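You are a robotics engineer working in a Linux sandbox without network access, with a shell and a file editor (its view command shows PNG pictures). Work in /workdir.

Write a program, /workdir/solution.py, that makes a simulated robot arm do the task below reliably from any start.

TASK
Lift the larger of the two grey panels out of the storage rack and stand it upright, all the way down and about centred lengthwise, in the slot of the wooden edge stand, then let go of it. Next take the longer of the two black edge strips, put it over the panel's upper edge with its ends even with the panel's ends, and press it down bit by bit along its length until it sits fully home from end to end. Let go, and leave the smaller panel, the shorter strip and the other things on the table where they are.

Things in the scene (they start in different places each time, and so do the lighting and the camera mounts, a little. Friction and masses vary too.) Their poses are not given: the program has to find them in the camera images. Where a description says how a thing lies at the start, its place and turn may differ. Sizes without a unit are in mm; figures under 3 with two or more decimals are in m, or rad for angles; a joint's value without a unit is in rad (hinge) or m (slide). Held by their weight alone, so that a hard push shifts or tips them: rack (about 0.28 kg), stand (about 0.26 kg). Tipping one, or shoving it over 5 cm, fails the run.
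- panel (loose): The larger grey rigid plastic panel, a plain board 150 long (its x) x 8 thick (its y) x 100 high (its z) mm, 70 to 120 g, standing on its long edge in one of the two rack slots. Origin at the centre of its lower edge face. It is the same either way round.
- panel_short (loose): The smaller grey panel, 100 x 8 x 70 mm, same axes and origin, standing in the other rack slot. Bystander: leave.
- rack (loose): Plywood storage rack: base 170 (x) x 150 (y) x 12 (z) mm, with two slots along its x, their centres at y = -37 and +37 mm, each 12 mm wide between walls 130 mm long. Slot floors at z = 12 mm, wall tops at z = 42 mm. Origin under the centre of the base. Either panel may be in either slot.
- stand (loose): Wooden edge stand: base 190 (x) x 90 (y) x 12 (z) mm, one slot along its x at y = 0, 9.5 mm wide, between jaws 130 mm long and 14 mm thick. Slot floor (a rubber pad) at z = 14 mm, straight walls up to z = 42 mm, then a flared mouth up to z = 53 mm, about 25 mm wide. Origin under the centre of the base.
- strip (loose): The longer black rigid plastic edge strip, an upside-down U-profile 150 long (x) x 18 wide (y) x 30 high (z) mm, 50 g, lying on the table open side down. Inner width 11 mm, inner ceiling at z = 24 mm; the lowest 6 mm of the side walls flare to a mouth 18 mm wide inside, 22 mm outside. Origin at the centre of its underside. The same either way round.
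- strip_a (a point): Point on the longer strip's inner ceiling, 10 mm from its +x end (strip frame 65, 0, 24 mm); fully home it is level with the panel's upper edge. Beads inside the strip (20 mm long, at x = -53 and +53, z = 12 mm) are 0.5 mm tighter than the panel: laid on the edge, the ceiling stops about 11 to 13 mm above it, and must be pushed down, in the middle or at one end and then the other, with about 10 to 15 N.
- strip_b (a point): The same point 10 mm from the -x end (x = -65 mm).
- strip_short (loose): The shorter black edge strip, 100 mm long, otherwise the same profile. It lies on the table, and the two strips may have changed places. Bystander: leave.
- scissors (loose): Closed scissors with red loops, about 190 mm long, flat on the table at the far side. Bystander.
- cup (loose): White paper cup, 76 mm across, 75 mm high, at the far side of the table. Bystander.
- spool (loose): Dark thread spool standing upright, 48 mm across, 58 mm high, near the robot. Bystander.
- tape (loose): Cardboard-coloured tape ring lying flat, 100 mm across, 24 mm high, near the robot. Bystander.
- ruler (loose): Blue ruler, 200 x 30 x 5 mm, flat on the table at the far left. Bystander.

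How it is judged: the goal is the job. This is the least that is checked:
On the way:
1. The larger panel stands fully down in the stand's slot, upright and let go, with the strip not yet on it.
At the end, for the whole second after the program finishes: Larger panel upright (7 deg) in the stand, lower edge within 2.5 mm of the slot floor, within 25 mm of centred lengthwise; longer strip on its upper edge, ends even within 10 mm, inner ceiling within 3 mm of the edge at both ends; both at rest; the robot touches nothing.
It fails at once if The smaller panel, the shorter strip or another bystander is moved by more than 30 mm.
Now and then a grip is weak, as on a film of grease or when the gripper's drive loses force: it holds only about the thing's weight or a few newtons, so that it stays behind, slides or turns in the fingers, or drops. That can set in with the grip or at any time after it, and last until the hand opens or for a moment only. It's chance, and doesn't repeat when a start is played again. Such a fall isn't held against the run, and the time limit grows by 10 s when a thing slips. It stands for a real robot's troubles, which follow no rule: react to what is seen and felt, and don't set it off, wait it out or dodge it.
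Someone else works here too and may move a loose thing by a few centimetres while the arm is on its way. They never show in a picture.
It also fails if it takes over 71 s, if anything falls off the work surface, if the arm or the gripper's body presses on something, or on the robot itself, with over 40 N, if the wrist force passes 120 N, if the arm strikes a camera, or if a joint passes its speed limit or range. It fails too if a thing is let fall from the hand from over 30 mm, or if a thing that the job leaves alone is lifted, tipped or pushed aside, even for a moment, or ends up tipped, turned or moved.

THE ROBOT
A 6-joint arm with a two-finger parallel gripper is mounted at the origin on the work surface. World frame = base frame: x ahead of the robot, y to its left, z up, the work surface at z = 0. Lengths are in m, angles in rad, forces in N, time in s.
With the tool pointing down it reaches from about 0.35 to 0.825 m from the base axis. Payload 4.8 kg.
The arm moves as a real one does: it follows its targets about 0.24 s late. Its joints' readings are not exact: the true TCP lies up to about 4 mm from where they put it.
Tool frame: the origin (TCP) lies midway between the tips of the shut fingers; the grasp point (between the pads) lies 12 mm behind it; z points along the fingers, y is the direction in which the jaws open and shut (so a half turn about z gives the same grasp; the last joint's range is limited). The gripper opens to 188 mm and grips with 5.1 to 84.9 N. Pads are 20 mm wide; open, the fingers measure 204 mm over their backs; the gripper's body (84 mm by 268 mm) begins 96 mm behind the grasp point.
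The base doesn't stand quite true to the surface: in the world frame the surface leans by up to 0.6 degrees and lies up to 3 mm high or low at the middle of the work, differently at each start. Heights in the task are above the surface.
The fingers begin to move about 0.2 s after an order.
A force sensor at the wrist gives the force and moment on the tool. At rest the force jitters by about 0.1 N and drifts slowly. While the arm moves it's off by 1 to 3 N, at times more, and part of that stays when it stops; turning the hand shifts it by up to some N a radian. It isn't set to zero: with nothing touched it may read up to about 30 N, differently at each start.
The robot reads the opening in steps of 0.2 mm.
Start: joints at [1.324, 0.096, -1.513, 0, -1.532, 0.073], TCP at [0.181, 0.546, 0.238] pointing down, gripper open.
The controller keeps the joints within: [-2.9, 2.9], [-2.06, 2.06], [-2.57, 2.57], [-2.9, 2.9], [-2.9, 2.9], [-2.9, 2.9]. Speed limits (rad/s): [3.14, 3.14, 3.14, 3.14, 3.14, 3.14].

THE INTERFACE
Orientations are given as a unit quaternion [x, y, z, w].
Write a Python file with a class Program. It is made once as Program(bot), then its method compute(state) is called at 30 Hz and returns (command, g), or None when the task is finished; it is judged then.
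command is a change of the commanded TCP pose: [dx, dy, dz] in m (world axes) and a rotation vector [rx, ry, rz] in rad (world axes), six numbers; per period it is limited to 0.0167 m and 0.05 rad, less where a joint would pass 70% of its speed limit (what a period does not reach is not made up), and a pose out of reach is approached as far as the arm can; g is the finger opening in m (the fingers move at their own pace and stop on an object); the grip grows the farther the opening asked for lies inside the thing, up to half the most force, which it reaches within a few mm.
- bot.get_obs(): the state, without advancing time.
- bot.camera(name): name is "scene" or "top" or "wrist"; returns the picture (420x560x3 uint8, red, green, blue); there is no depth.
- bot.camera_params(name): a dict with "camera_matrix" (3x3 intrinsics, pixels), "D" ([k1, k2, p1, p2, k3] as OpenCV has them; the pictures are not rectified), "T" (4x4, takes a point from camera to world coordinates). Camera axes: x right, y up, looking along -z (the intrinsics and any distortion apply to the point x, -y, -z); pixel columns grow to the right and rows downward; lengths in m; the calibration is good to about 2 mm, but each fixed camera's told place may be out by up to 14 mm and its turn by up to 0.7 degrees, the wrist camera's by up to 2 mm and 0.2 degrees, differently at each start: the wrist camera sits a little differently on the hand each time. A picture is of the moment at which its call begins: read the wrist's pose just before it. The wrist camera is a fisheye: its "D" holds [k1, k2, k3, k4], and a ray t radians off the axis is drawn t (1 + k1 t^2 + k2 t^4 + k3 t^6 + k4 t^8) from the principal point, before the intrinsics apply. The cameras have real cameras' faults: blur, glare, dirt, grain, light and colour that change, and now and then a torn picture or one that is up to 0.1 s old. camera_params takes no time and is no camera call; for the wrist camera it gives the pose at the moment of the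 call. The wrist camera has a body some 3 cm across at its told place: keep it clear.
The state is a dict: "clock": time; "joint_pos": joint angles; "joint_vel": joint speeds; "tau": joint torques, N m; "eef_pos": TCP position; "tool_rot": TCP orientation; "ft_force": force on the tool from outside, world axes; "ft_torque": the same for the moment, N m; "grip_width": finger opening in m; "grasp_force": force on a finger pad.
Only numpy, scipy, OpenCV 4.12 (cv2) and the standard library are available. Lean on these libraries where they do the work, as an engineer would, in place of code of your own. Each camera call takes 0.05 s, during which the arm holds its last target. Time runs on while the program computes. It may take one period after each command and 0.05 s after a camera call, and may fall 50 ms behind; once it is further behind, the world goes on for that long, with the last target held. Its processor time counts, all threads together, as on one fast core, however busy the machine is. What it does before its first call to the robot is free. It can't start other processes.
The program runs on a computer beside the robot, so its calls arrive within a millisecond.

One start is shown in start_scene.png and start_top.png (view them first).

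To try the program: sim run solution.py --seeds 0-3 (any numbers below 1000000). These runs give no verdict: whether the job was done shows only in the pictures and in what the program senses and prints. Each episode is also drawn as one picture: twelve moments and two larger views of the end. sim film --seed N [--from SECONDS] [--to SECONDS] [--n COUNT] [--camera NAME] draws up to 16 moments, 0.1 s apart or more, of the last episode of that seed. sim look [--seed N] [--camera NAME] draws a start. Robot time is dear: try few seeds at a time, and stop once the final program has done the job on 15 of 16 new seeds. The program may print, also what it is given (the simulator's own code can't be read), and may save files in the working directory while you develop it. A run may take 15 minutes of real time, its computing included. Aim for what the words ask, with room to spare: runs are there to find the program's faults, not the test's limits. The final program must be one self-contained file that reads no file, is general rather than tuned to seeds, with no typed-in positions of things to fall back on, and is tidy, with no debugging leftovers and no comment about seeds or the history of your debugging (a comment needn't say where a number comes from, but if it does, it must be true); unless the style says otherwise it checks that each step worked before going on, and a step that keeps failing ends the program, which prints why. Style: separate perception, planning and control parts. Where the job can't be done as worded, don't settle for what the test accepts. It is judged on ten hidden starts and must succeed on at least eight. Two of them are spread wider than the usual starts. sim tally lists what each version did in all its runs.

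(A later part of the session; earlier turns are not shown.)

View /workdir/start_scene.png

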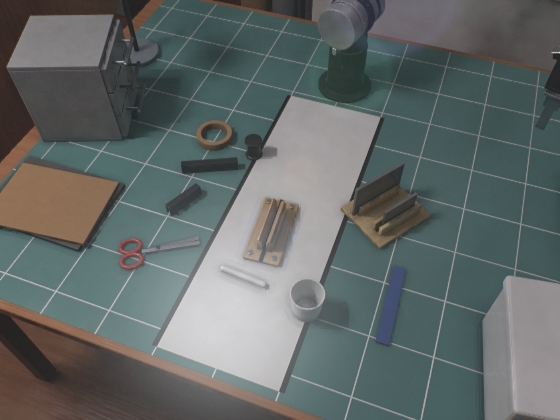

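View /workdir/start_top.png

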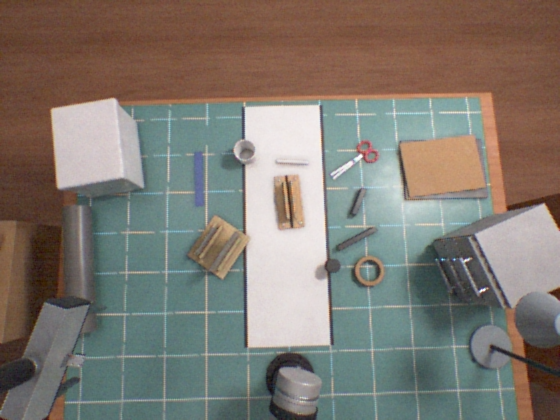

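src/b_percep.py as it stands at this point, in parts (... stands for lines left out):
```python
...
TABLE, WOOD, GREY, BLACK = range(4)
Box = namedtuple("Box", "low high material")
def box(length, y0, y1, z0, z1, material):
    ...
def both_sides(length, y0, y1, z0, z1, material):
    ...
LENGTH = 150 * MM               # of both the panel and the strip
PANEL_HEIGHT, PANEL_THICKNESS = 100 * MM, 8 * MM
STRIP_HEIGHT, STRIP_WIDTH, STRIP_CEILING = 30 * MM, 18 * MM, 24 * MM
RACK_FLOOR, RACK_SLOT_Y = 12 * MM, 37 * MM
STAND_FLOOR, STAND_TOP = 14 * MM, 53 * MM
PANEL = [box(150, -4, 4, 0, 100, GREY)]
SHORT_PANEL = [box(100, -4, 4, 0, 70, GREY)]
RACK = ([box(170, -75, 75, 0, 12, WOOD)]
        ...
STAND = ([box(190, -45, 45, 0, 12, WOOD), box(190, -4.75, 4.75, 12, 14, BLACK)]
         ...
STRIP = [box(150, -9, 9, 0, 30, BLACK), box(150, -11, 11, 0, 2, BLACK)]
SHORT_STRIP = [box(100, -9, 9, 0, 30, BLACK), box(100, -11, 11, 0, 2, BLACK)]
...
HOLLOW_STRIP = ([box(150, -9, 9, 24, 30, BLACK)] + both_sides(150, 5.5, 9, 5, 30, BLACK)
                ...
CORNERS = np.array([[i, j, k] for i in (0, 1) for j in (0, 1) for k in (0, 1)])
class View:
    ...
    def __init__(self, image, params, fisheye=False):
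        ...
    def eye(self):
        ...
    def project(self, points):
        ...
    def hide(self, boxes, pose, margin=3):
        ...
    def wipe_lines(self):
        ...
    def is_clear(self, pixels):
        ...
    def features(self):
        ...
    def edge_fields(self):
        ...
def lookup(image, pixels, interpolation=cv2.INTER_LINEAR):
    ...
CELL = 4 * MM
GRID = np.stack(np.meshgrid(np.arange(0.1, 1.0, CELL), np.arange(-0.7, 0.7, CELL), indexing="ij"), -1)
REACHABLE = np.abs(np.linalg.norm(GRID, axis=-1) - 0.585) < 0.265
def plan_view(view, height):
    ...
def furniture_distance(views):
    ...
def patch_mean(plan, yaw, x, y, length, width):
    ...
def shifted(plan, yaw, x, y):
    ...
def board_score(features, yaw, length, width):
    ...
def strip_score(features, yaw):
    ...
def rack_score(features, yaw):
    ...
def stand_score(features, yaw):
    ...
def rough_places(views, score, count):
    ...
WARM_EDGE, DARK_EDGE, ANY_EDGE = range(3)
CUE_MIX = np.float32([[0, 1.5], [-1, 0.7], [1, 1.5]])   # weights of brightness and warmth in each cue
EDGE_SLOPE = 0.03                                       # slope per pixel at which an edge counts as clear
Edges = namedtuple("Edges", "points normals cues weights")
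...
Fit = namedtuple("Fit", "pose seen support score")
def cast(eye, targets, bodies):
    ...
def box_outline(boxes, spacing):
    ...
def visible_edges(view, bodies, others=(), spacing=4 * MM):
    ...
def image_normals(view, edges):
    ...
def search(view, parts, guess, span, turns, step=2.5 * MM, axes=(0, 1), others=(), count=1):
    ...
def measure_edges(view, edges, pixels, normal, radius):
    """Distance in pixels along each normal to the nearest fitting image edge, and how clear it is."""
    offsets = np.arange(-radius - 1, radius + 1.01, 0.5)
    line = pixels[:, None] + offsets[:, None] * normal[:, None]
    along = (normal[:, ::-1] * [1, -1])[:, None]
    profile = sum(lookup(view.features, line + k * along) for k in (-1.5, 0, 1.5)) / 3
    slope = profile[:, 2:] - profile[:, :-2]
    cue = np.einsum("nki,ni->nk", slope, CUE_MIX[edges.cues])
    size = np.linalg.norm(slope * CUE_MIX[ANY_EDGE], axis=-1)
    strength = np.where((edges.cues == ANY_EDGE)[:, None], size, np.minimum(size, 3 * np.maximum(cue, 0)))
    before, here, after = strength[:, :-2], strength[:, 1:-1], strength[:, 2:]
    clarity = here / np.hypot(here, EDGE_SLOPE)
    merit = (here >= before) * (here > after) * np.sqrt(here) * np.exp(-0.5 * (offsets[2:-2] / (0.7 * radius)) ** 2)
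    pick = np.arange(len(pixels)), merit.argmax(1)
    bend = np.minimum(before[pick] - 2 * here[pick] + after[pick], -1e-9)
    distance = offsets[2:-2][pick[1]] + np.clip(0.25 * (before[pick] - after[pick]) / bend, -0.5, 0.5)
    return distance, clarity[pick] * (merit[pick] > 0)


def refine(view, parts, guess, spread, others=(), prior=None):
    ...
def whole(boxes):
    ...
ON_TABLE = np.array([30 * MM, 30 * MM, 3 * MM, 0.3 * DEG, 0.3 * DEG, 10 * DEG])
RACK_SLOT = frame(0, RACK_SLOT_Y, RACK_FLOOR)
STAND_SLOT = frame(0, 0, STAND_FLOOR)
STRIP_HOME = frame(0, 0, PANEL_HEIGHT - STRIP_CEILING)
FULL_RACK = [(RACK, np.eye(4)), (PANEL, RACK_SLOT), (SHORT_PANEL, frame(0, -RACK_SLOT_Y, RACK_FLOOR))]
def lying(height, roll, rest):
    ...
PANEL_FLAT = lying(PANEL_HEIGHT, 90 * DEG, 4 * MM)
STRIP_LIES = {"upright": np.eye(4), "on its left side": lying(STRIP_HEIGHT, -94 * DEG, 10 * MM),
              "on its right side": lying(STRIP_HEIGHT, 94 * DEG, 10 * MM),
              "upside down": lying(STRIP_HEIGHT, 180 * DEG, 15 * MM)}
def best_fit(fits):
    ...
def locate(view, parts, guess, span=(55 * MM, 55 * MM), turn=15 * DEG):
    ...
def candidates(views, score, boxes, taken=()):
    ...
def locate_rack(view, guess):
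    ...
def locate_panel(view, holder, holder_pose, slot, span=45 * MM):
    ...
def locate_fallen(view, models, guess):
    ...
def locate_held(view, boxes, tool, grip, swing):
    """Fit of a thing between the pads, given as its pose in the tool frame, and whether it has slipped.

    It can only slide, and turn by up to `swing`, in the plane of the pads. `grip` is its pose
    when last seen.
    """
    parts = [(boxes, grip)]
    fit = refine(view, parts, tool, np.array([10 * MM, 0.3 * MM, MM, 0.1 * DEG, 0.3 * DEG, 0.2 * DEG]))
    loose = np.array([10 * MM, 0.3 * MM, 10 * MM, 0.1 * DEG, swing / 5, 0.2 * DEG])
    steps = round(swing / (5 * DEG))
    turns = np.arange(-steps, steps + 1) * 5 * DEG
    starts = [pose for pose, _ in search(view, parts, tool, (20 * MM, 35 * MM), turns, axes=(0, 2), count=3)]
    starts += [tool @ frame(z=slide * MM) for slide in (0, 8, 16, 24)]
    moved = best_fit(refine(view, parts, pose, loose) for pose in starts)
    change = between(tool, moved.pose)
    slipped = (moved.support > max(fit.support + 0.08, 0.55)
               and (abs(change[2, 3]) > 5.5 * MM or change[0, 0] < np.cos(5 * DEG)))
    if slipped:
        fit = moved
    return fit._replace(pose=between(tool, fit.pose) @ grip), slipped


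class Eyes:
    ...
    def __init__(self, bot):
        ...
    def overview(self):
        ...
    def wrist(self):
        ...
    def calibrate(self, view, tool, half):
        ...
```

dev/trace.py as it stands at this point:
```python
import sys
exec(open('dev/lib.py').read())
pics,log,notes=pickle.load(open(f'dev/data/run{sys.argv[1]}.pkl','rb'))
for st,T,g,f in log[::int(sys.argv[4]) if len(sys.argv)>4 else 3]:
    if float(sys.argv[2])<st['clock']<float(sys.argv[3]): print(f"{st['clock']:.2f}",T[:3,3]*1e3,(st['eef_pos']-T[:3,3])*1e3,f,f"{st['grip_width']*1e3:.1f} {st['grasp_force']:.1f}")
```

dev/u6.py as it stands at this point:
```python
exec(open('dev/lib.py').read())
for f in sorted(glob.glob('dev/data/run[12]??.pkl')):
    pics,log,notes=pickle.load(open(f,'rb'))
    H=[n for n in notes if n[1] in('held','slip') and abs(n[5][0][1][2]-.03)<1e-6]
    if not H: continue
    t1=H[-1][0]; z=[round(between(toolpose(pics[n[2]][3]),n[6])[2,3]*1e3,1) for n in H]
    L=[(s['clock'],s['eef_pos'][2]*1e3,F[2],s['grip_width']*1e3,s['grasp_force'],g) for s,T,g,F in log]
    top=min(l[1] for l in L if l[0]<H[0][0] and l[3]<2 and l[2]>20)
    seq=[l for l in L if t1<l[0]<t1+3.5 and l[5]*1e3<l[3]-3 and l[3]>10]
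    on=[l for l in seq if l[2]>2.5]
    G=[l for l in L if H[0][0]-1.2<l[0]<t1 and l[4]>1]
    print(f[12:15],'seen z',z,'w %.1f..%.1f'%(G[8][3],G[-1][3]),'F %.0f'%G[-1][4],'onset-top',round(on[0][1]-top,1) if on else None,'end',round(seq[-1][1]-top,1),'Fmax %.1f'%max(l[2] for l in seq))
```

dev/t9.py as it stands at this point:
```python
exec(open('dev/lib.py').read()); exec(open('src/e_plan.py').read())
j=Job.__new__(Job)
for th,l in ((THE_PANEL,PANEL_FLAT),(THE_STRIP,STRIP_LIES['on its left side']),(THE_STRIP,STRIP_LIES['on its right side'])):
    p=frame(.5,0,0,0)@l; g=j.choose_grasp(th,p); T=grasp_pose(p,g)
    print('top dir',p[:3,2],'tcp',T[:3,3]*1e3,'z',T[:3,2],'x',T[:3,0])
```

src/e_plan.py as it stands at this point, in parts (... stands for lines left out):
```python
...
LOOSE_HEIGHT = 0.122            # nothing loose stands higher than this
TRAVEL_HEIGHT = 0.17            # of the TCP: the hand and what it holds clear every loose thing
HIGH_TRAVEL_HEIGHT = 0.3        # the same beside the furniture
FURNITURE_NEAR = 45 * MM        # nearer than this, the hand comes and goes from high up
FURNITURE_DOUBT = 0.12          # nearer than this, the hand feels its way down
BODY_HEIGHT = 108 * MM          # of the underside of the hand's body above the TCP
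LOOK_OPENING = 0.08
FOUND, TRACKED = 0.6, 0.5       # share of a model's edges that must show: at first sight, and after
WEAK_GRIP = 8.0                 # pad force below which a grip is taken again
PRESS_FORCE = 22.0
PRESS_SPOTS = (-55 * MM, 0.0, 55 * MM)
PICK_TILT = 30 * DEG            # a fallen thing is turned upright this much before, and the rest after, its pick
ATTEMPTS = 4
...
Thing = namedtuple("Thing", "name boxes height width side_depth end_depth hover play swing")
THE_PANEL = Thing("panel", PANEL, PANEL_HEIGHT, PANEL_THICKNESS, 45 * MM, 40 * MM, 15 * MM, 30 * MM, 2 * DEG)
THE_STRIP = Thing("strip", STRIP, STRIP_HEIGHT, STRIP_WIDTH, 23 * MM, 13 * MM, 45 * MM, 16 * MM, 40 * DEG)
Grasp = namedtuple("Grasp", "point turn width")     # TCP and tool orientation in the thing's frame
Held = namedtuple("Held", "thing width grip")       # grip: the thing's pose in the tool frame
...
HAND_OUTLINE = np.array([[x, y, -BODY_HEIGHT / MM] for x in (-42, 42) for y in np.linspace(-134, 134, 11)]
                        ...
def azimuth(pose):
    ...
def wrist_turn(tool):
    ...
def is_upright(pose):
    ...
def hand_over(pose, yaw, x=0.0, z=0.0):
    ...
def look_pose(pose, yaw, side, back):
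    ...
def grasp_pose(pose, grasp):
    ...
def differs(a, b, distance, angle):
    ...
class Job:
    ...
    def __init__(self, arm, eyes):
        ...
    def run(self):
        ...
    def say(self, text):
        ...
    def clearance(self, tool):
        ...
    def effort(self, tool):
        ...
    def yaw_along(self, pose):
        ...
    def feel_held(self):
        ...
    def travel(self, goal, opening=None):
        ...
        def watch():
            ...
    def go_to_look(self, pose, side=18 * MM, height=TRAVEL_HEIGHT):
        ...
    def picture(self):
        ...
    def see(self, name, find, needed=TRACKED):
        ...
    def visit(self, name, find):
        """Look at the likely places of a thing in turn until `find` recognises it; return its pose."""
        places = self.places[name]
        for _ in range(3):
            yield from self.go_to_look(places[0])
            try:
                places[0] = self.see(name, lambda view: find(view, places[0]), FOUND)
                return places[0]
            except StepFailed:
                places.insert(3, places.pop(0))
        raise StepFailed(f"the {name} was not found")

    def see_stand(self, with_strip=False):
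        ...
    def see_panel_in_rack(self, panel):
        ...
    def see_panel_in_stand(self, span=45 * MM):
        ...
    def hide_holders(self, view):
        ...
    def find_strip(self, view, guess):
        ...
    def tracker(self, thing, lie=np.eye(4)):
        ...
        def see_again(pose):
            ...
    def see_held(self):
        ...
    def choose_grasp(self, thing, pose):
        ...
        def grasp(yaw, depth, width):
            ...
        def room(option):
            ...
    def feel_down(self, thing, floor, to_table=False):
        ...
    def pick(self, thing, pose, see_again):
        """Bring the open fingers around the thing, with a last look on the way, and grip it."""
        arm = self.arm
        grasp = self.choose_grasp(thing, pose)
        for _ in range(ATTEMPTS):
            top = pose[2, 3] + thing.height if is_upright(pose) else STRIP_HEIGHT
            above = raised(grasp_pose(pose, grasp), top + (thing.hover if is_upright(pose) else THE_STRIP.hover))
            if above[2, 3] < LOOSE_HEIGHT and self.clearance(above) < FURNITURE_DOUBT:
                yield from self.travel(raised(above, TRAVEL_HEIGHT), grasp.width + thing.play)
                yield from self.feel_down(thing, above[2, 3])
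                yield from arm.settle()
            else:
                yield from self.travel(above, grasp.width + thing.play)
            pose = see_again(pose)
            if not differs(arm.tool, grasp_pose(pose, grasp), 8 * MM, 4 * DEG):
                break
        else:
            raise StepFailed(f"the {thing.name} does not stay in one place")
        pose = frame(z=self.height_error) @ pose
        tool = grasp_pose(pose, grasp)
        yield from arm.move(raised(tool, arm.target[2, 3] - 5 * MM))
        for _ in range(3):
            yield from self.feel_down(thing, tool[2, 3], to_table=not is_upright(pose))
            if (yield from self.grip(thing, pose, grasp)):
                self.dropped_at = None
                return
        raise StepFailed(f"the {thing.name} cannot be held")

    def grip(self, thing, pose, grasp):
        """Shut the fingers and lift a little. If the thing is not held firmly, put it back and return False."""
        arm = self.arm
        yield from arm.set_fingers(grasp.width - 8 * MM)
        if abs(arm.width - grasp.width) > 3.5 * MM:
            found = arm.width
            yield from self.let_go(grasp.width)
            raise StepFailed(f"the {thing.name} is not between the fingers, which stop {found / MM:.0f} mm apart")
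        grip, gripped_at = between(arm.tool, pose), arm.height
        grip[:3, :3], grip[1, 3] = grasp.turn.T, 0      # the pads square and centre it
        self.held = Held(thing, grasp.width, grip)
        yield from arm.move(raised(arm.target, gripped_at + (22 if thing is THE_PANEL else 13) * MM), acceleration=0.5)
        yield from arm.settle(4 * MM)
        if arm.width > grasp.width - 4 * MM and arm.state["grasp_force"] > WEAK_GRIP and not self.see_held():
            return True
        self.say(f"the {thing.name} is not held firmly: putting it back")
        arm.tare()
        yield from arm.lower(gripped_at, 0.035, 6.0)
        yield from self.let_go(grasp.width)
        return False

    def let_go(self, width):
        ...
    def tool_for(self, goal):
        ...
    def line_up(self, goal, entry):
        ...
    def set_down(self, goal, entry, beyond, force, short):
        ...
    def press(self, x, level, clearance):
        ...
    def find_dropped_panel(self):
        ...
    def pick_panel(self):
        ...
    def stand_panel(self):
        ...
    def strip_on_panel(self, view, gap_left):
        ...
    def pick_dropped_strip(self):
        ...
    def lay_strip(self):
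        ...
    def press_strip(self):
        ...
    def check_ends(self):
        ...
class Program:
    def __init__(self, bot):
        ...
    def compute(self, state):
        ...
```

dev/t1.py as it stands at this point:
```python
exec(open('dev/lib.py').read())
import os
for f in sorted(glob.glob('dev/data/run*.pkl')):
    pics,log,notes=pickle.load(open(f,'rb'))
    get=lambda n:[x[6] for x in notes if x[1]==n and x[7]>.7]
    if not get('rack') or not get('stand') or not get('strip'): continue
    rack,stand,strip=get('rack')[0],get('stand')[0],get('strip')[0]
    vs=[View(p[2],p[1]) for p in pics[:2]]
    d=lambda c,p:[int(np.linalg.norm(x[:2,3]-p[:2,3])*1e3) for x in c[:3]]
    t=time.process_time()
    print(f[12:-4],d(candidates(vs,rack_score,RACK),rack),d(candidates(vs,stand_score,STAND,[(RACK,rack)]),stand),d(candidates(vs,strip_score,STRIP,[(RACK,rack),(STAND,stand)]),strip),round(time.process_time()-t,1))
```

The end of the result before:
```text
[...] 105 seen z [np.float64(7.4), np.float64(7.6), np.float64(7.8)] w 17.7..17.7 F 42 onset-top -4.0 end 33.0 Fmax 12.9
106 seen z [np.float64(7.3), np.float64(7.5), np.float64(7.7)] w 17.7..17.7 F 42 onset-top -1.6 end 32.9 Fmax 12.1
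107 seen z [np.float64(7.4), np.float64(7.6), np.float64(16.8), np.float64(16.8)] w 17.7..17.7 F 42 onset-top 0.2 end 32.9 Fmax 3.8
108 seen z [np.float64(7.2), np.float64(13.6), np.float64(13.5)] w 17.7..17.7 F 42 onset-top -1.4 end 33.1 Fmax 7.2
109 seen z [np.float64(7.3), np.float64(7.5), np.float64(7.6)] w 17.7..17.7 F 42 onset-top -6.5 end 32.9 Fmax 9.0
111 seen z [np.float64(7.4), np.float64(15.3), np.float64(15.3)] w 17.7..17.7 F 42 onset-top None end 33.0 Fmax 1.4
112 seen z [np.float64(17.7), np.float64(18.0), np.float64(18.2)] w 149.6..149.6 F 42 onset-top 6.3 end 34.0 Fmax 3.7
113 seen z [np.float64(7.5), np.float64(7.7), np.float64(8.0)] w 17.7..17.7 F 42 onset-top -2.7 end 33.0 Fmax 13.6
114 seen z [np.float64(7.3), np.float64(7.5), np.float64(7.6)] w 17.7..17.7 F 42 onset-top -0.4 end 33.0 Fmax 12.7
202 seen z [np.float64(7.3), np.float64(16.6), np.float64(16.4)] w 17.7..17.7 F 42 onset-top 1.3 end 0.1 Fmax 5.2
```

```bash
cd /workdir; python3 - <<'E'
p='src/b_percep.py'; s=open(p).read()
old=s[s.index("    before, here, after = strength[:, :-2]"):s.index("    merit = ")]
new='''    # In log brightness a blurred edge is steepest on its dark side; this weighting puts it back in the middle.
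    level = np.exp(KK * (profile[:, 1:-1, 0] - profile[..., 0].mean(1, keepdims=True)))
    clarity = (strength / np.hypot(strength, EDGE_SLOPE))[:, 1:-1]
    strength = strength * level
    before, here, after = strength[:, :-2], strength[:, 1:-1], strength[:, 2:]
'''
s=s.replace(old,new); open(p,'w').write(s)
E
cat > dev/u7.py <<'E'
exec(open('dev/lib.py').read())
D={f[12:15]:pickle.load(open(f,'rb')) for f in sorted(glob.glob('dev/data/run[12]??.pkl'))}
for KK in (0,.5,1,1.4,2):
  Z=[];ZP=[];S=[];dy=[];HE=[];sup=[]
  for k,(pics,log,notes) in D.items():
    def V(n):
        v=View(pics[n[2]][2],pics[n[2]][1],True); v.pose=n[3]; v.clear=n[4]; return v
    for h,B,out in((.03,STRIP,Z),(.1,PANEL,ZP)):
        H=[n for n in notes if n[1] in('held','slip') and abs(n[5][0][1][2]-h)<1e-6]
        if not H or k in('112',) or (k=='107' and h==.1): continue
        grip=between(toolpose(pics[H[0][2]][3]),H[0][6])
        for n in H:
            tool=toolpose(pics[n[2]][3]); v=V(n)
            f=best_fit(refine(v,[(B,grip)],tool@frame(z=s*MM),np.array([10*MM,.3*MM,10*MM,.1*DEG,(8 if h<.05 else .4)*DEG,.2*DEG])) for s in (0,8))
            out.append(np.r_[desc(between(tool,f.pose))[[0,1,2,4]],f.support])
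    st=[n for n in notes if n[1]=='stand']; tp=[n[0] for n in notes if n[1]=='panel' and n[0]>st[0][0]][0]
    pre=[n for n in st if n[0]<tp-.5][-2:]; post=[n for n in st if n[0]>=tp-.01][0]
    pp=[n for n in notes if n[1]=='panel' and n[0]==tp][0]
    fs=[refine(V(n),whole(STAND),n[6],ON_TABLE) for n in pre]+[refine(V(post),whole(STAND)+[(PANEL,between(post[6],pp[6]))],post[6],ON_TABLE)]
    top=min(s['eef_pos'][2] for s,T,g,F in log if tp<s['clock']<tp+4 and s['grip_width']<.002 and F[2]>20)
    HE.append([(top-.114-f.pose[2,3])*1e3 for f in fs]); dy.append([between(fs[1].pose,f.pose)[1,3]*1e3 for f in fs]); sup.append([f.support for f in fs])
    if k=='110': print('   110 y',[round(f.pose[1,3]*1e3,2) for f in fs])
  print('K',KK)
  for nm,a in(('strip',Z),('panel',ZP),('height err',HE),('dy',dy),('sup',sup)):
    a=np.array(a); print('  ',nm,'mean',a.mean(0),'std',a.std(0),'max',np.abs(a).max(0))
E
python3 dev/u7.py
```

```text
Traceback (most recent call last):
  File "/workdir/dev/u7.py", line 16, in <module>
    st=[n for n in notes if n[1]=='stand']; tp=[n[0] for n in notes if n[1]=='panel' and n[0]>st[0][0]][0]
                                               ~~~~~~~~~~~~~~~~~~~~~~~~~~~~~~~~~~~~~~~~~~~~~~~~~~~~~~~~^^^
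IndexError: list index out of range
```

```bash
cd /workdir; sed -i "s/for f in sorted(glob.glob('dev\/data\/run\[12\]??.pkl'))}/for f in sorted(glob.glob('dev\/data\/run[12]??.pkl')) if '110' not in f}/" dev/u7.py; python3 dev/u7.py
```

```text
K 0
   strip mean [ 0.04  0.11  3.57 -0.05  0.9 ] std [0.2  0.06 1.89 0.57 0.08] max [0.86 0.22 7.19 1.74 0.98]
   panel mean [0.13 0.05 1.79 0.01 0.92] std [0.19 0.06 0.98 0.   0.04] max [0.65 0.15 3.54 0.02 0.98]
   height err mean [2.8  2.99 2.08] std [0.91 1.21 0.81] max [4.77 4.66 3.28]
   dy mean [-0.08 -0.   -0.13] std [0.25 0.   0.17] max [0.46 0.   0.43]
   sup mean [0.88 0.92 0.88] std [0.04 0.03 0.03] max [0.93 0.96 0.91]
K 0.5
   strip mean [ 0.06  0.06  2.59 -0.11  0.9 ] std [0.15 0.08 1.75 0.51 0.08] max [0.59 0.22 6.06 1.39 0.99]
   panel mean [0.17 0.05 1.53 0.01 0.93] std [0.18 0.05 0.82 0.01 0.04] max [0.66 0.13 3.13 0.02 0.99]
   height err mean [2.62 2.95 1.92] std [0.98 1.17 0.86] max [4.32 5.12 3.41]
   dy mean [-0.03  0.   -0.13] std [0.24 0.   0.17] max [0.42 0.   0.46]
   sup mean [0.92 0.93 0.88] std [0.02 0.03 0.03] max [0.95 0.96 0.91]
K 1
   strip mean [ 0.08  0.01  1.73 -0.14  0.9 ] std [0.16 0.09 1.68 0.5  0.08] max [0.53 0.21 4.75 1.56 0.99]
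   panel mean [0.19 0.05 1.14 0.   0.92] std [0.19 0.04 0.84 0.01 0.04] max [0.68 0.13 3.12 0.02 0.98]
   height err mean [2.42 2.99 1.8 ] std [1.1  1.15 0.89] max [4.57 5.53 3.49]
   dy mean [ 0.    0.   -0.13] std [0.27 0.   0.22] max [0.51 0.   0.52]
   sup mean [0.92 0.93 0.88] std [0.03 0.03 0.03] max [0.96 0.97 0.9 ]
K 1.4
   strip mean [ 0.12 -0.01  1.24 -0.11  0.9 ] std [0.16 0.11 1.69 0.47 0.08] max [0.5  0.24 4.18 1.3  0.99]
   panel mean [0.22 0.05 1.08 0.01 0.92] std [0.2  0.04 0.81 0.01 0.04] max [0.67 0.13 3.36 0.02 0.98]
   height err mean [2.28 2.95 1.69] std [1.19 1.23 0.91] max [4.71 5.89 3.6 ]
   dy mean [ 0.01 -0.   -0.15] std [0.29 0.   0.25] max [0.62 0.   0.56]
   sup mean [0.89 0.91 0.87] std [0.04 0.04 0.02] max [0.94 0.96 0.9 ]
K 2
   strip mean [ 0.14 -0.05  0.52 -0.14  0.89] std [0.17 0.12 1.69 0.48 0.07] max [0.51 0.28 3.53 1.21 0.97]
   panel mean [0.25 0.05 0.83 0.   0.9 ] std [0.22 0.05 1.09 0.01 0.05] max [0.71 0.15 3.68 0.02 0.97]
   height err mean [2.11 2.9  1.57] std [1.39 1.44 0.94] max [4.87 6.59 3.57]
   dy mean [ 0.01  0.   -0.16] std [0.33 0.   0.29] max [0.87 0.   0.6 ]
   sup mean [0.85 0.9  0.84] std [0.05 0.04 0.03] max [0.91 0.95 0.88]
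```

```bash
cd /workdir; python3 - <<'E'
p='src/b_percep.py'; s=open(p).read()
old=s[s.index("    # In log brightness"):s.index("    before, here, after = strength[:, :-2]")]
s=s.replace(old,'''    clarity = (strength / np.hypot(strength, EDGE_SLOPE))[:, 1:-1]
    # In log brightness a blurred edge is steepest on its dark side; this weighting undoes that.
    strength = strength * np.exp(profile[:, 1:-1, 0] - profile[..., 0].mean(1, keepdims=True))
''')
s=s.replace("abs(change[2, 3]) > 5.5 * MM or change[0, 0] < np.cos(5 * DEG)","abs(change[2, 3]) > 8 * MM or change[0, 0] < np.cos(6 * DEG)")
open(p,'w').write(s)
p='src/e_plan.py'; s=open(p).read()
s=s.replace('''        for _ in range(3):
            yield from self.feel_down(thing, tool[2, 3], to_table=not is_upright(pose))
            if (yield from self.grip(thing, pose, grasp)):
''','''        for trust_eyes in (True, True, False):
            yield from self.feel_down(thing, tool[2, 3], to_table=not is_upright(pose))
            if (yield from self.grip(thing, pose, grasp, trust_eyes)):
''')
s=s.replace('''    def grip(self, thing, pose, grasp):
        """Shut the fingers and lift a little. If the thing is not held firmly, put it back and return False."""
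''','''    def grip(self, thing, pose, grasp, trust_eyes):
        """Shut the fingers and lift a little. If the thing is not held firmly, put it back and return False.

        The grip must feel firm and, with `trust_eyes`, must also not be seen to slip.
        """
''')
s=s.replace('''        if arm.width > grasp.width - 4 * MM and arm.state["grasp_force"] > WEAK_GRIP and not self.see_held():
            return True
''','''        feels_firm = arm.width > grasp.width - 4 * MM and arm.state["grasp_force"] > WEAK_GRIP
        if feels_firm and not (trust_eyes and self.see_held()):
            return True
''')
open(p,'w').write(s)
E
cat > dev/u8.py <<'E'
exec(open('dev/lib.py').read())
n_=0
for f in sorted(glob.glob('dev/data/run*.pkl')):
    pics,log,notes=pickle.load(open(f,'rb'))
    for h,B,sw in((.03,STRIP,40),(.1,PANEL,2)):
        H=[n for n in notes if len(n)==8 and n[1] in('held','slip') and abs(n[5][0][1][2]-h)<1e-6]
        G=[n for n in H if n[1]=='held']
        if not G: continue
        grip=between(toolpose(pics[G[0][2]][3]),G[0][6])
        for n in H:
            v=View(pics[n[2]][2],pics[n[2]][1],True); v.pose=n[3]; v.clear=n[4]
            fit,sl=locate_held(v,B,toolpose(pics[n[2]][3]),grip,sw*DEG); n_+=1
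            if sl or n[1]=='slip': print(f[9:],round(n[0],1),h,'was',n[1],'now',sl,desc(between(grip,fit.pose)),round(fit.support,2))
print(n_)
E
python3 dev/u8.py; sed -n '/^def measure_edges/,/^def refine/p' src/b_percep.py
```

```text
run0.pkl 29.1 0.03 was slip now False [-0.02  0.   -0.22 -0.01  0.01 -0.01] 0.83
run10.pkl 37.9 0.03 was slip now True [-0.28  0.11 -9.64  0.   -0.1   0.  ] 0.88
run10.pkl 53.2 0.03 was slip now False [-0.38  0.08 -0.26  0.02  0.02 -0.01] 0.92
run102.pkl 30.8 0.03 was slip now False [ 0.1   0.18 -0.31  0.05  0.02 -0.01] 0.94
run107.pkl 48.9 0.03 was slip now False [ 0.01  0.03 -0.23 -0.    0.01 -0.01] 0.79
run107.pkl 9.5 0.1 was slip now True [  1.09   0.02 -21.69   0.01   0.01  -0.01] 0.96
run107.pkl 18.4 0.1 was slip now False [-0.49  0.11 -0.25  0.06  0.02 -0.03] 0.88
run108.pkl 28.2 0.03 was slip now False [-0.16  0.15 -0.25  0.03  0.01 -0.01] 0.92
run111.pkl 28.4 0.03 was slip now False [ 0.13  0.18 -0.33  0.04  0.01 -0.01] 0.96
run202.pkl 34.2 0.03 was slip now False [ 0.05 -0.05 -0.19  0.01 -0.02  0.01] 0.69
run5.pkl 30.5 0.03 was slip now False [ 0.17 -0.08 -0.1  -0.03  0.01 -0.01] 0.77
203
def measure_edges(view, edges, pixels, normal, radius):
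    """Distance in pixels along each normal to the nearest fitting image edge, and how clear it is."""
    offsets = np.arange(-radius - 1, radius + 1.01, 0.5)
    line = pixels[:, None] + offsets[:, None] * normal[:, None]
    along = (normal[:, ::-1] * [1, -1])[:, None]
    profile = sum(lookup(view.features, line + k * along) for k in (-1.5, 0, 1.5)) / 3
    slope = profile[:, 2:] - profile[:, :-2]
    cue = np.einsum("nki,ni->nk", slope, CUE_MIX[edges.cues])
    size = np.linalg.norm(slope * CUE_MIX[ANY_EDGE], axis=-1)
    strength = np.where((edges.cues == ANY_EDGE)[:, None], size, np.minimum(size, 3 * np.maximum(cue, 0)))
    clarity = (strength / np.hypot(strength, EDGE_SLOPE))[:, 1:-1]
    # In log brightness a blurred edge is steepest on its dark side; this weighting undoes that.
    strength = strength * np.exp(profile[:, 1:-1, 0] - profile[..., 0].mean(1, keepdims=True))
    before, here, after = strength[:, :-2], strength[:, 1:-1], strength[:, 2:]
    merit = (here >= before) * (here > after) * np.sqrt(here) * np.exp(-0.5 * (offsets[2:-2] / (0.7 * radius)) ** 2)
    pick = np.arange(len(pixels)), merit.argmax(1)
    bend = np.minimum(before[pick] - 2 * here[pick] + after[pick], -1e-9)
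    distance = offsets[2:-2][pick[1]] + np.clip(0.25 * (before[pick] - after[pick]) / bend, -0.5, 0.5)
    return distance, clarity[pick] * (merit[pick] > 0)


def refine(view, parts, guess, spread, others=(), prior=None):
```

```bash
cd /workdir; cat src/*.py > solution.py; sim run solution.py --seeds 202,204-208 | tee dev/final1.txt
```

```text
seed 202: ran (49.39 s, 2.83 s of it while the program computed)
  peaks (forces smoothed over 0.04 s; joint_speed as a share of its limit): {'wrist_N': 26.91, 'joint_speed': 0.2}
  printed:
     19.8 s  standing the panel: done
     37.8 s  laying the strip: done
     46.4 s  gaps under the strip: 0.8, 0.2, 0.2 mm
     46.4 s  pressing the strip: done
     47.9 s  the ends are 0.2 mm from even
     47.9 s  checking its ends: done
seed 204: ran (45.65 s, 3.78 s of it while the program computed)
  peaks (forces smoothed over 0.04 s; joint_speed as a share of its limit): {'wrist_N': 27.81, 'joint_speed': 0.49}
  printed:
     21.6 s  standing the panel: done
     34.1 s  laying the strip: done
     42.6 s  gaps under the strip: 1.0, 0.3, 0.4 mm
     42.6 s  pressing the strip: done
     44.2 s  the ends are 0.9 mm from even
     44.2 s  checking its ends: done
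seed 205: ran (49.64 s, 3.21 s of it while the program computed)
  peaks (forces smoothed over 0.04 s; joint_speed as a share of its limit): {'wrist_N': 27.65, 'joint_speed': 0.48}; upsets: ['stand was moved 21 mm at 11.2 s']
  printed:
     20.7 s  standing the panel: done
     38.2 s  laying the strip: done
     46.6 s  gaps under the strip: 0.9, 0.2, 0.5 mm
     46.6 s  pressing the strip: done
     48.1 s  the ends are 0.3 mm from even
     48.1 s  checking its ends: done
seed 206: ran (45.98 s, 3.57 s of it while the program computed)
  peaks (forces smoothed over 0.04 s; joint_speed as a share of its limit): {'wrist_N': 27.57, 'joint_speed': 0.33}; upsets: ['stand was moved 22 mm at 10.7 s']
  printed:
     20.1 s  standing the panel: done
     34.5 s  laying the strip: done
     42.9 s  gaps under the strip: 0.3, 0.2, 0.6 mm
     42.9 s  pressing the strip: done
     44.5 s  the ends are 1.3 mm from even
     44.5 s  checking its ends: done
seed 207: ran (46.77 s, 2.8 s of it while the program computed)
  peaks (forces smoothed over 0.04 s; joint_speed as a share of its limit): {'wrist_N': 29.12, 'joint_speed': 0.42}; upsets: ['stand was moved 16 mm at 10.2 s']
  printed:
     20.2 s  standing the panel: done
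     33.0 s  laying the strip: done
     44.1 s  gaps under the strip: 0.4, 0.2, -0.1 mm
     44.1 s  pressing the strip: done
     45.3 s  the ends are 0.4 mm from even
     45.3 s  checking its ends: done
seed 208: ran (46.58 s, 3.02 s of it while the program computed)
  peaks (forces smoothed over 0.04 s; joint_speed as a share of its limit): {'wrist_N': 31.22, 'joint_speed': 0.34}
  printed:
     20.0 s  standing the panel: done
     33.1 s  laying the strip: done
     44.0 s  gaps under the strip: 0.2, 0.2, 0.1 mm
     44.0 s  pressing the strip: done
     45.1 s  the ends are 0.3 mm from even
     45.1 s  checking its ends: done
seed 202 drawn, picture: /workdir/pics/film_64_202.png
seed 204 drawn, picture: /workdir/pics/film_64_204.png
seed 205 drawn, picture: /workdir/pics/film_64_205.png
seed 206 drawn, picture: /workdir/pics/film_64_206.png
seed 207 drawn, picture: /workdir/pics/film_64_207.png
seed 208 drawn, picture: /workdir/pics/film_64_208.png
6 run
```

View /workdir/pics/film_64_205.png

```bash
cd /workdir; sim run solution.py --seeds 209-214 | tee dev/final2.txt
```

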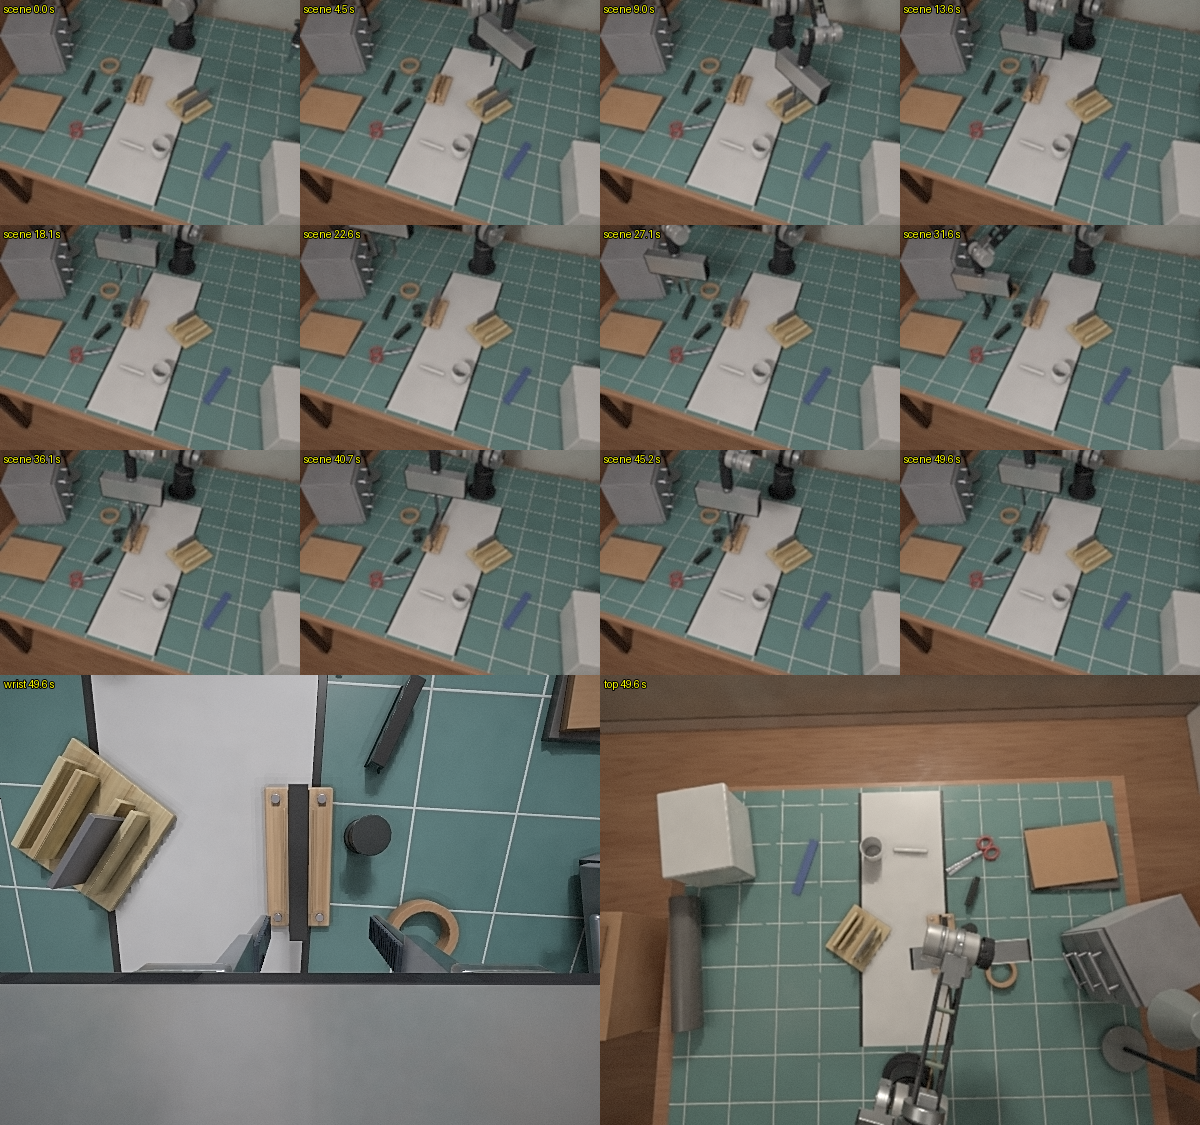

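```text
seed 209: ran (48.8 s, 3.53 s of it while the program computed)
  peaks (forces smoothed over 0.04 s; joint_speed as a share of its limit): {'wrist_N': 28.75, 'joint_speed': 0.39}
  printed:
     24.2 s  standing the panel: done
     37.2 s  laying the strip: done
     45.8 s  gaps under the strip: 1.1, 0.3, -0.0 mm
     45.8 s  pressing the strip: done
     47.3 s  the ends are 0.9 mm from even
     47.3 s  checking its ends: done
seed 210: ran (44.59 s, 2.99 s of it while the program computed)
  peaks (forces smoothed over 0.04 s; joint_speed as a share of its limit): {'wrist_N': 28.74, 'joint_speed': 0.26}; upsets: ['stand was moved 23 mm at 10.2 s']
  printed:
     19.5 s  standing the panel: done
     33.0 s  laying the strip: done
     41.5 s  gaps under the strip: 1.2, 0.2, 0.2 mm
     41.5 s  pressing the strip: done
     43.0 s  the ends are 0.4 mm from even
     43.0 s  checking its ends: done
seed 211: ran (48.88 s, 3.08 s of it while the program computed)
  peaks (forces smoothed over 0.04 s; joint_speed as a share of its limit): {'wrist_N': 29.04, 'joint_speed': 0.37}; upsets: ['stand was moved 22 mm at 10.6 s']
  printed:
     20.4 s  standing the panel: done
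     37.5 s  laying the strip: done
     45.8 s  gaps under the strip: 0.8, 0.2, 0.2 mm
     45.8 s  pressing the strip: done
     47.4 s  the ends are 0.1 mm from even
     47.4 s  checking its ends: done
seed 212: ran (47.19 s, 3.16 s of it while the program computed)
  peaks (forces smoothed over 0.04 s; joint_speed as a share of its limit): {'wrist_N': 27.23, 'joint_speed': 0.3}
  printed:
     21.0 s  standing the panel: done
     35.5 s  laying the strip: done
     44.1 s  gaps under the strip: 0.4, 0.2, 0.7 mm
     44.1 s  pressing the strip: done
     45.6 s  the ends are 0.2 mm from even
     45.6 s  checking its ends: done
seed 213: ran (51.68 s, 3.02 s of it while the program computed)
  peaks (forces smoothed over 0.04 s; joint_speed as a share of its limit): {'wrist_N': 27.56, 'joint_speed': 0.28}
  printed:
     23.5 s  standing the panel: done
     30.5 s  the strip is not held firmly: putting it back
     40.1 s  laying the strip: done
     48.6 s  gaps under the strip: 0.3, 0.3, 0.6 mm
     48.6 s  pressing the strip: done
     50.2 s  the ends are 0.3 mm from even
     50.2 s  checking its ends: done
seed 214: ran (44.11 s, 2.77 s of it while the program computed)
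  peaks (forces smoothed over 0.04 s; joint_speed as a share of its limit): {'wrist_N': 29.18, 'joint_speed': 0.19}; upsets: ['stand was moved 24 mm at 11.1 s']
  printed:
     20.6 s  standing the panel: done
     32.5 s  laying the strip: done
     41.0 s  gaps under the strip: 0.5, 0.2, 0.5 mm
     41.0 s  pressing the strip: done
     42.6 s  the ends are 0.9 mm from even
     42.6 s  checking its ends: done
seed 209 drawn, picture: /workdir/pics/film_70_209.png
seed 210 drawn, picture: /workdir/pics/film_70_210.png
seed 211 drawn, picture: /workdir/pics/film_70_211.png
seed 212 drawn, picture: /workdir/pics/film_70_212.png
seed 213 drawn, picture: /workdir/pics/film_70_213.png
seed 214 drawn, picture: /workdir/pics/film_70_214.png
6 run
```

```bash
cd /workdir; sim run solution.py --seeds 215-219 | tee dev/final3.txt; sim tally | tail -6
```

```text
seed 215: ran (47.94 s, 3.04 s of it while the program computed)
  peaks (forces smoothed over 0.04 s; joint_speed as a share of its limit): {'wrist_N': 28.03, 'joint_speed': 0.39}; upsets: ['stand was moved 25 mm at 9.9 s']
  printed:
     19.6 s  standing the panel: done
     36.6 s  laying the strip: done
     44.9 s  gaps under the strip: 1.2, 0.2, -0.1 mm
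     44.9 s  pressing the strip: done
     46.4 s  the ends are 0.5 mm from even
     46.4 s  checking its ends: done
seed 216: ran (59.19 s, 4.36 s of it while the program computed)
  peaks (forces smoothed over 0.04 s; joint_speed as a share of its limit): {'wrist_N': 26.12, 'joint_speed': 0.41}; upsets: ['stand was moved 17 mm at 19.7 s']
  printed:
     10.1 s  standing the panel: the panel has dropped from the fingers
     29.6 s  standing the panel: done
     47.5 s  laying the strip: done
     56.1 s  gaps under the strip: 1.0, 0.2, 0.2 mm
     56.1 s  pressing the strip: done
     57.7 s  the ends are 0.6 mm from even
     57.7 s  checking its ends: done
seed 217: ran (44.92 s, 2.45 s of it while the program computed)
  peaks (forces smoothed over 0.04 s; joint_speed as a share of its limit): {'wrist_N': 29.44, 'joint_speed': 0.29}
  printed:
     19.1 s  standing the panel: done
     33.4 s  laying the strip: done
     41.8 s  gaps under the strip: 1.1, 0.2, 0.2 mm
     41.8 s  pressing the strip: done
     43.4 s  the ends are 0.8 mm from even
     43.4 s  checking its ends: done
seed 218: ran (52.79 s, 2.73 s of it while the program computed)
  peaks (forces smoothed over 0.04 s; joint_speed as a share of its limit): {'wrist_N': 29.9, 'joint_speed': 0.37}; upsets: ['stand was moved 30 mm at 10.1 s']
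  printed:
     19.8 s  standing the panel: done
     24.4 s  laying the strip: the hand met something on its way down to the strip
     37.2 s  laying the strip: done
     48.6 s  gaps under the strip: 0.2, 0.2, 0.1 mm
     48.6 s  pressing the strip: done
     51.3 s  the ends are 0.4 mm from even
     51.3 s  checking its ends: done
seed 219: ran (48.67 s, 3.2 s of it while the program computed)
  peaks (forces smoothed over 0.04 s; joint_speed as a share of its limit): {'wrist_N': 28.63, 'joint_speed': 0.56}; upsets: ['stand was moved 19 mm at 10.7 s']
  printed:
     20.5 s  standing the panel: done
     37.2 s  laying the strip: done
     45.6 s  gaps under the strip: 1.0, 0.2, 0.2 mm
     45.6 s  pressing the strip: done
     47.1 s  the ends are 0.4 mm from even
     47.1 s  checking its ends: done
seed 215 drawn, picture: /workdir/pics/film_75_215.png
seed 216 drawn, picture: /workdir/pics/film_75_216.png
seed 217 drawn, picture: /workdir/pics/film_75_217.png
seed 218 drawn, picture: /workdir/pics/film_75_218.png
seed 219 drawn, picture: /workdir/pics/film_75_219.png
5 run
version 16, dev/run.py: 8 runs, on seeds 100-107; peak wrist force 31 N, highest fall 0 mm, largest shift of a thing to be left alone 0 mm
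version 17, dev/run.py: 8 runs, on seeds 103,108-114; peak wrist force 32 N, highest fall 0 mm, largest shift of a thing to be left alone 1 mm
version 18, dev/run.py: 1 runs, on seeds 110; peak wrist force 14 N, highest fall 0 mm, largest shift of a thing to be left alone 0 mm
version 19, solution.py: 4 runs, on seeds 200-203; peak wrist force 31 N, highest fall 0 mm, largest shift of a thing to be left alone 0 mm
version 20, dev/run.py: 1 runs, on seeds 202; peak wrist force 27 N, highest fall 0 mm, largest shift of a thing to be left alone 0 mm
version 21, solution.py as it stands: 17 runs, on seeds 202,204-219; peak wrist force 31 N, highest fall 9 mm, largest shift of a thing to be left alone 2 mm
```

```bash
cd /workdir; sim film --seed 218 --from 22.5 --to 25 --n 6 --camera wrist; sim film --seed 216 --from 8 --to 14 --n 8 --camera wrist; ls -t pics | head -3
```

View /workdir/pics/film_75_218.png

View /workdir/pics/film_75_216.png

```text
picture: /workdir/pics/part_0_218.png
picture: /workdir/pics/part_1_216.png
part_1_216.png
part_0_218.png
film_75_219.png
```

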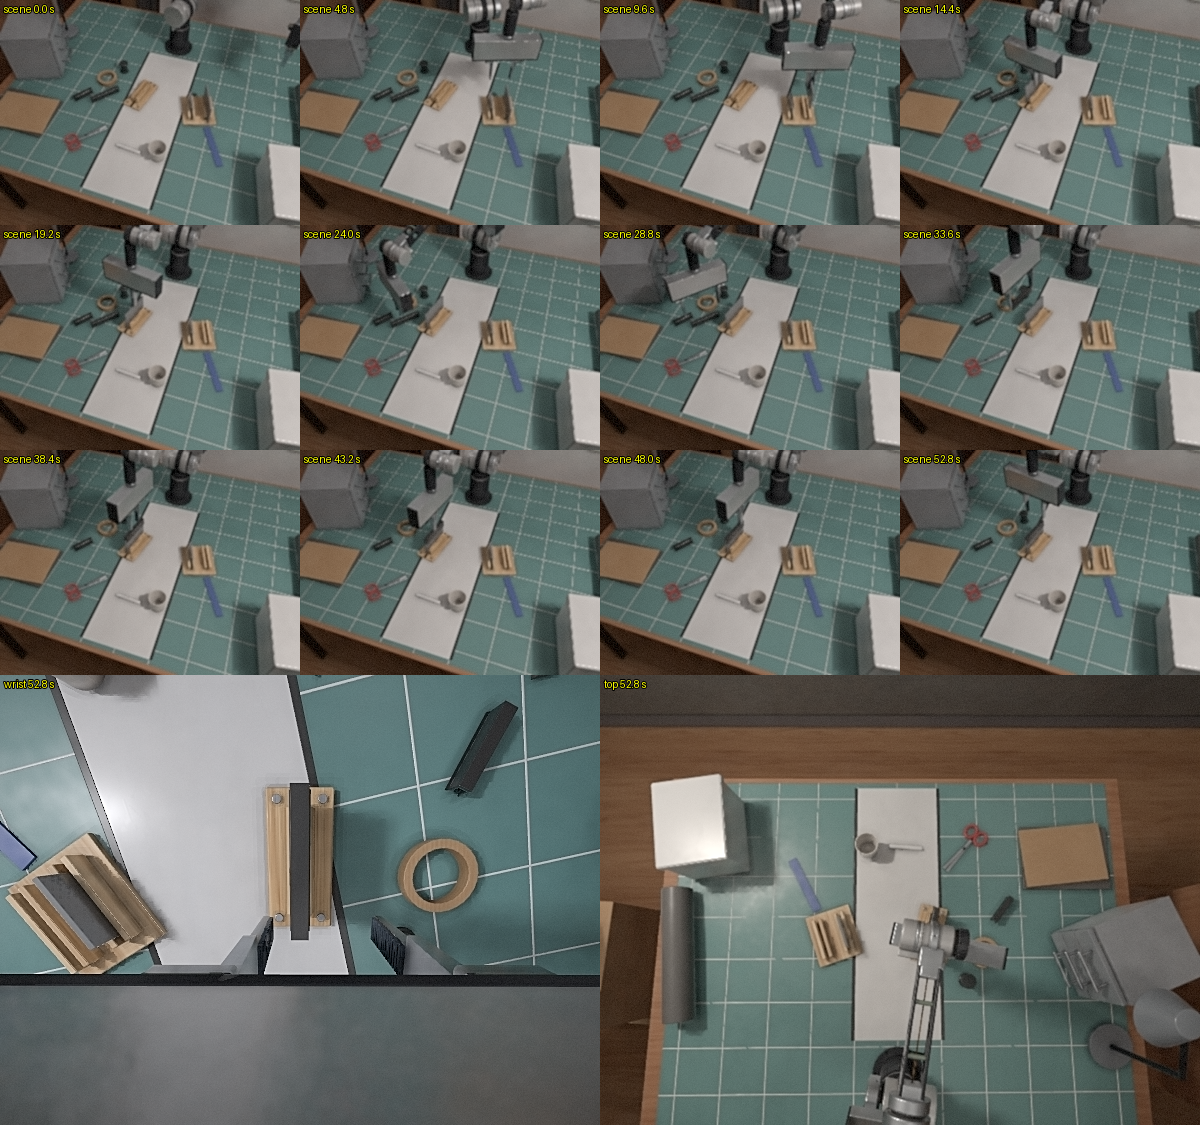

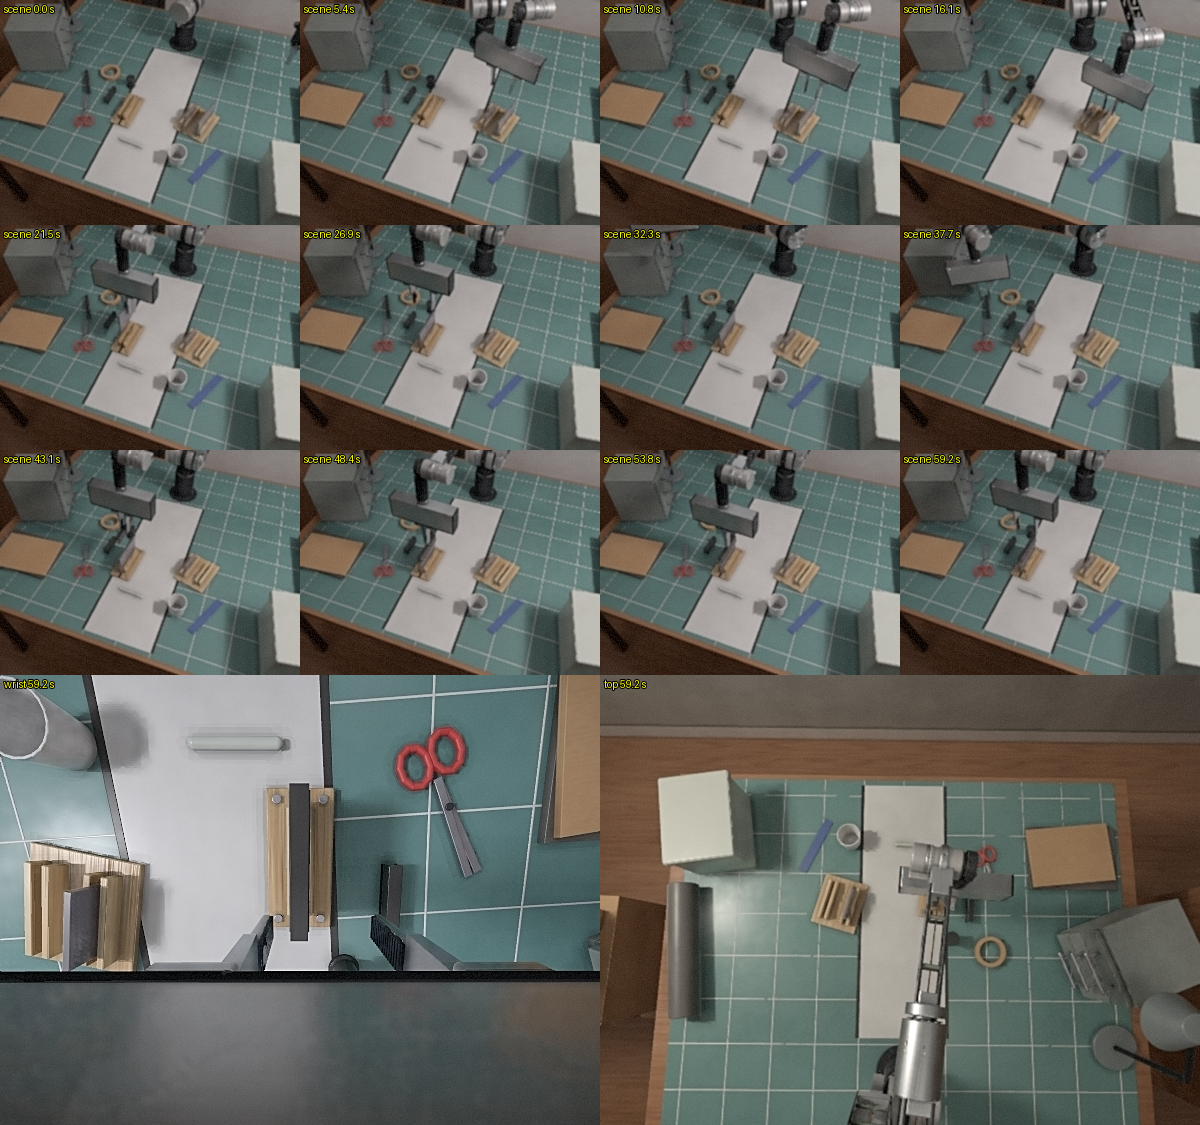

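View /workdir/pics/part_0_218.png

```bash
cd /workdir; sim film --seed 218 --from 23.6 --to 24.6 --n 4 --camera scene; grep -n "print\|seed\|DBG\|KK\|open(" solution.py; awk 'length>120' solution.py | wc -l; wc -l solution.py
```

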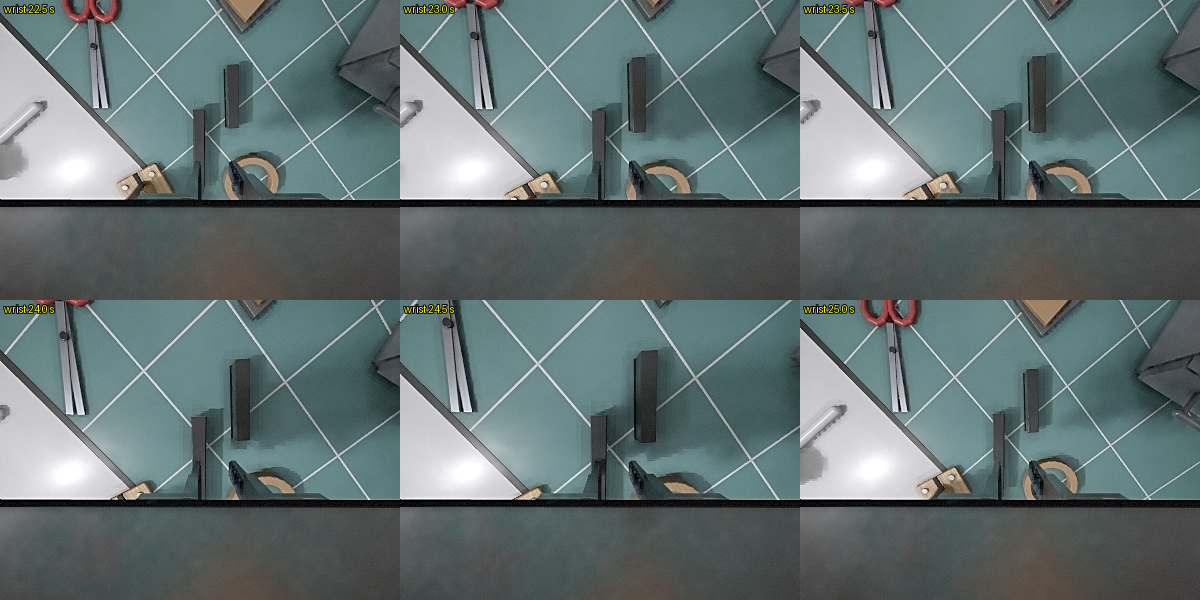

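```text
picture: /workdir/pics/part_2_218.png
855:        print(f"{self.arm.clock:5.1f} s  {text}")
0
1345 solution.py
```

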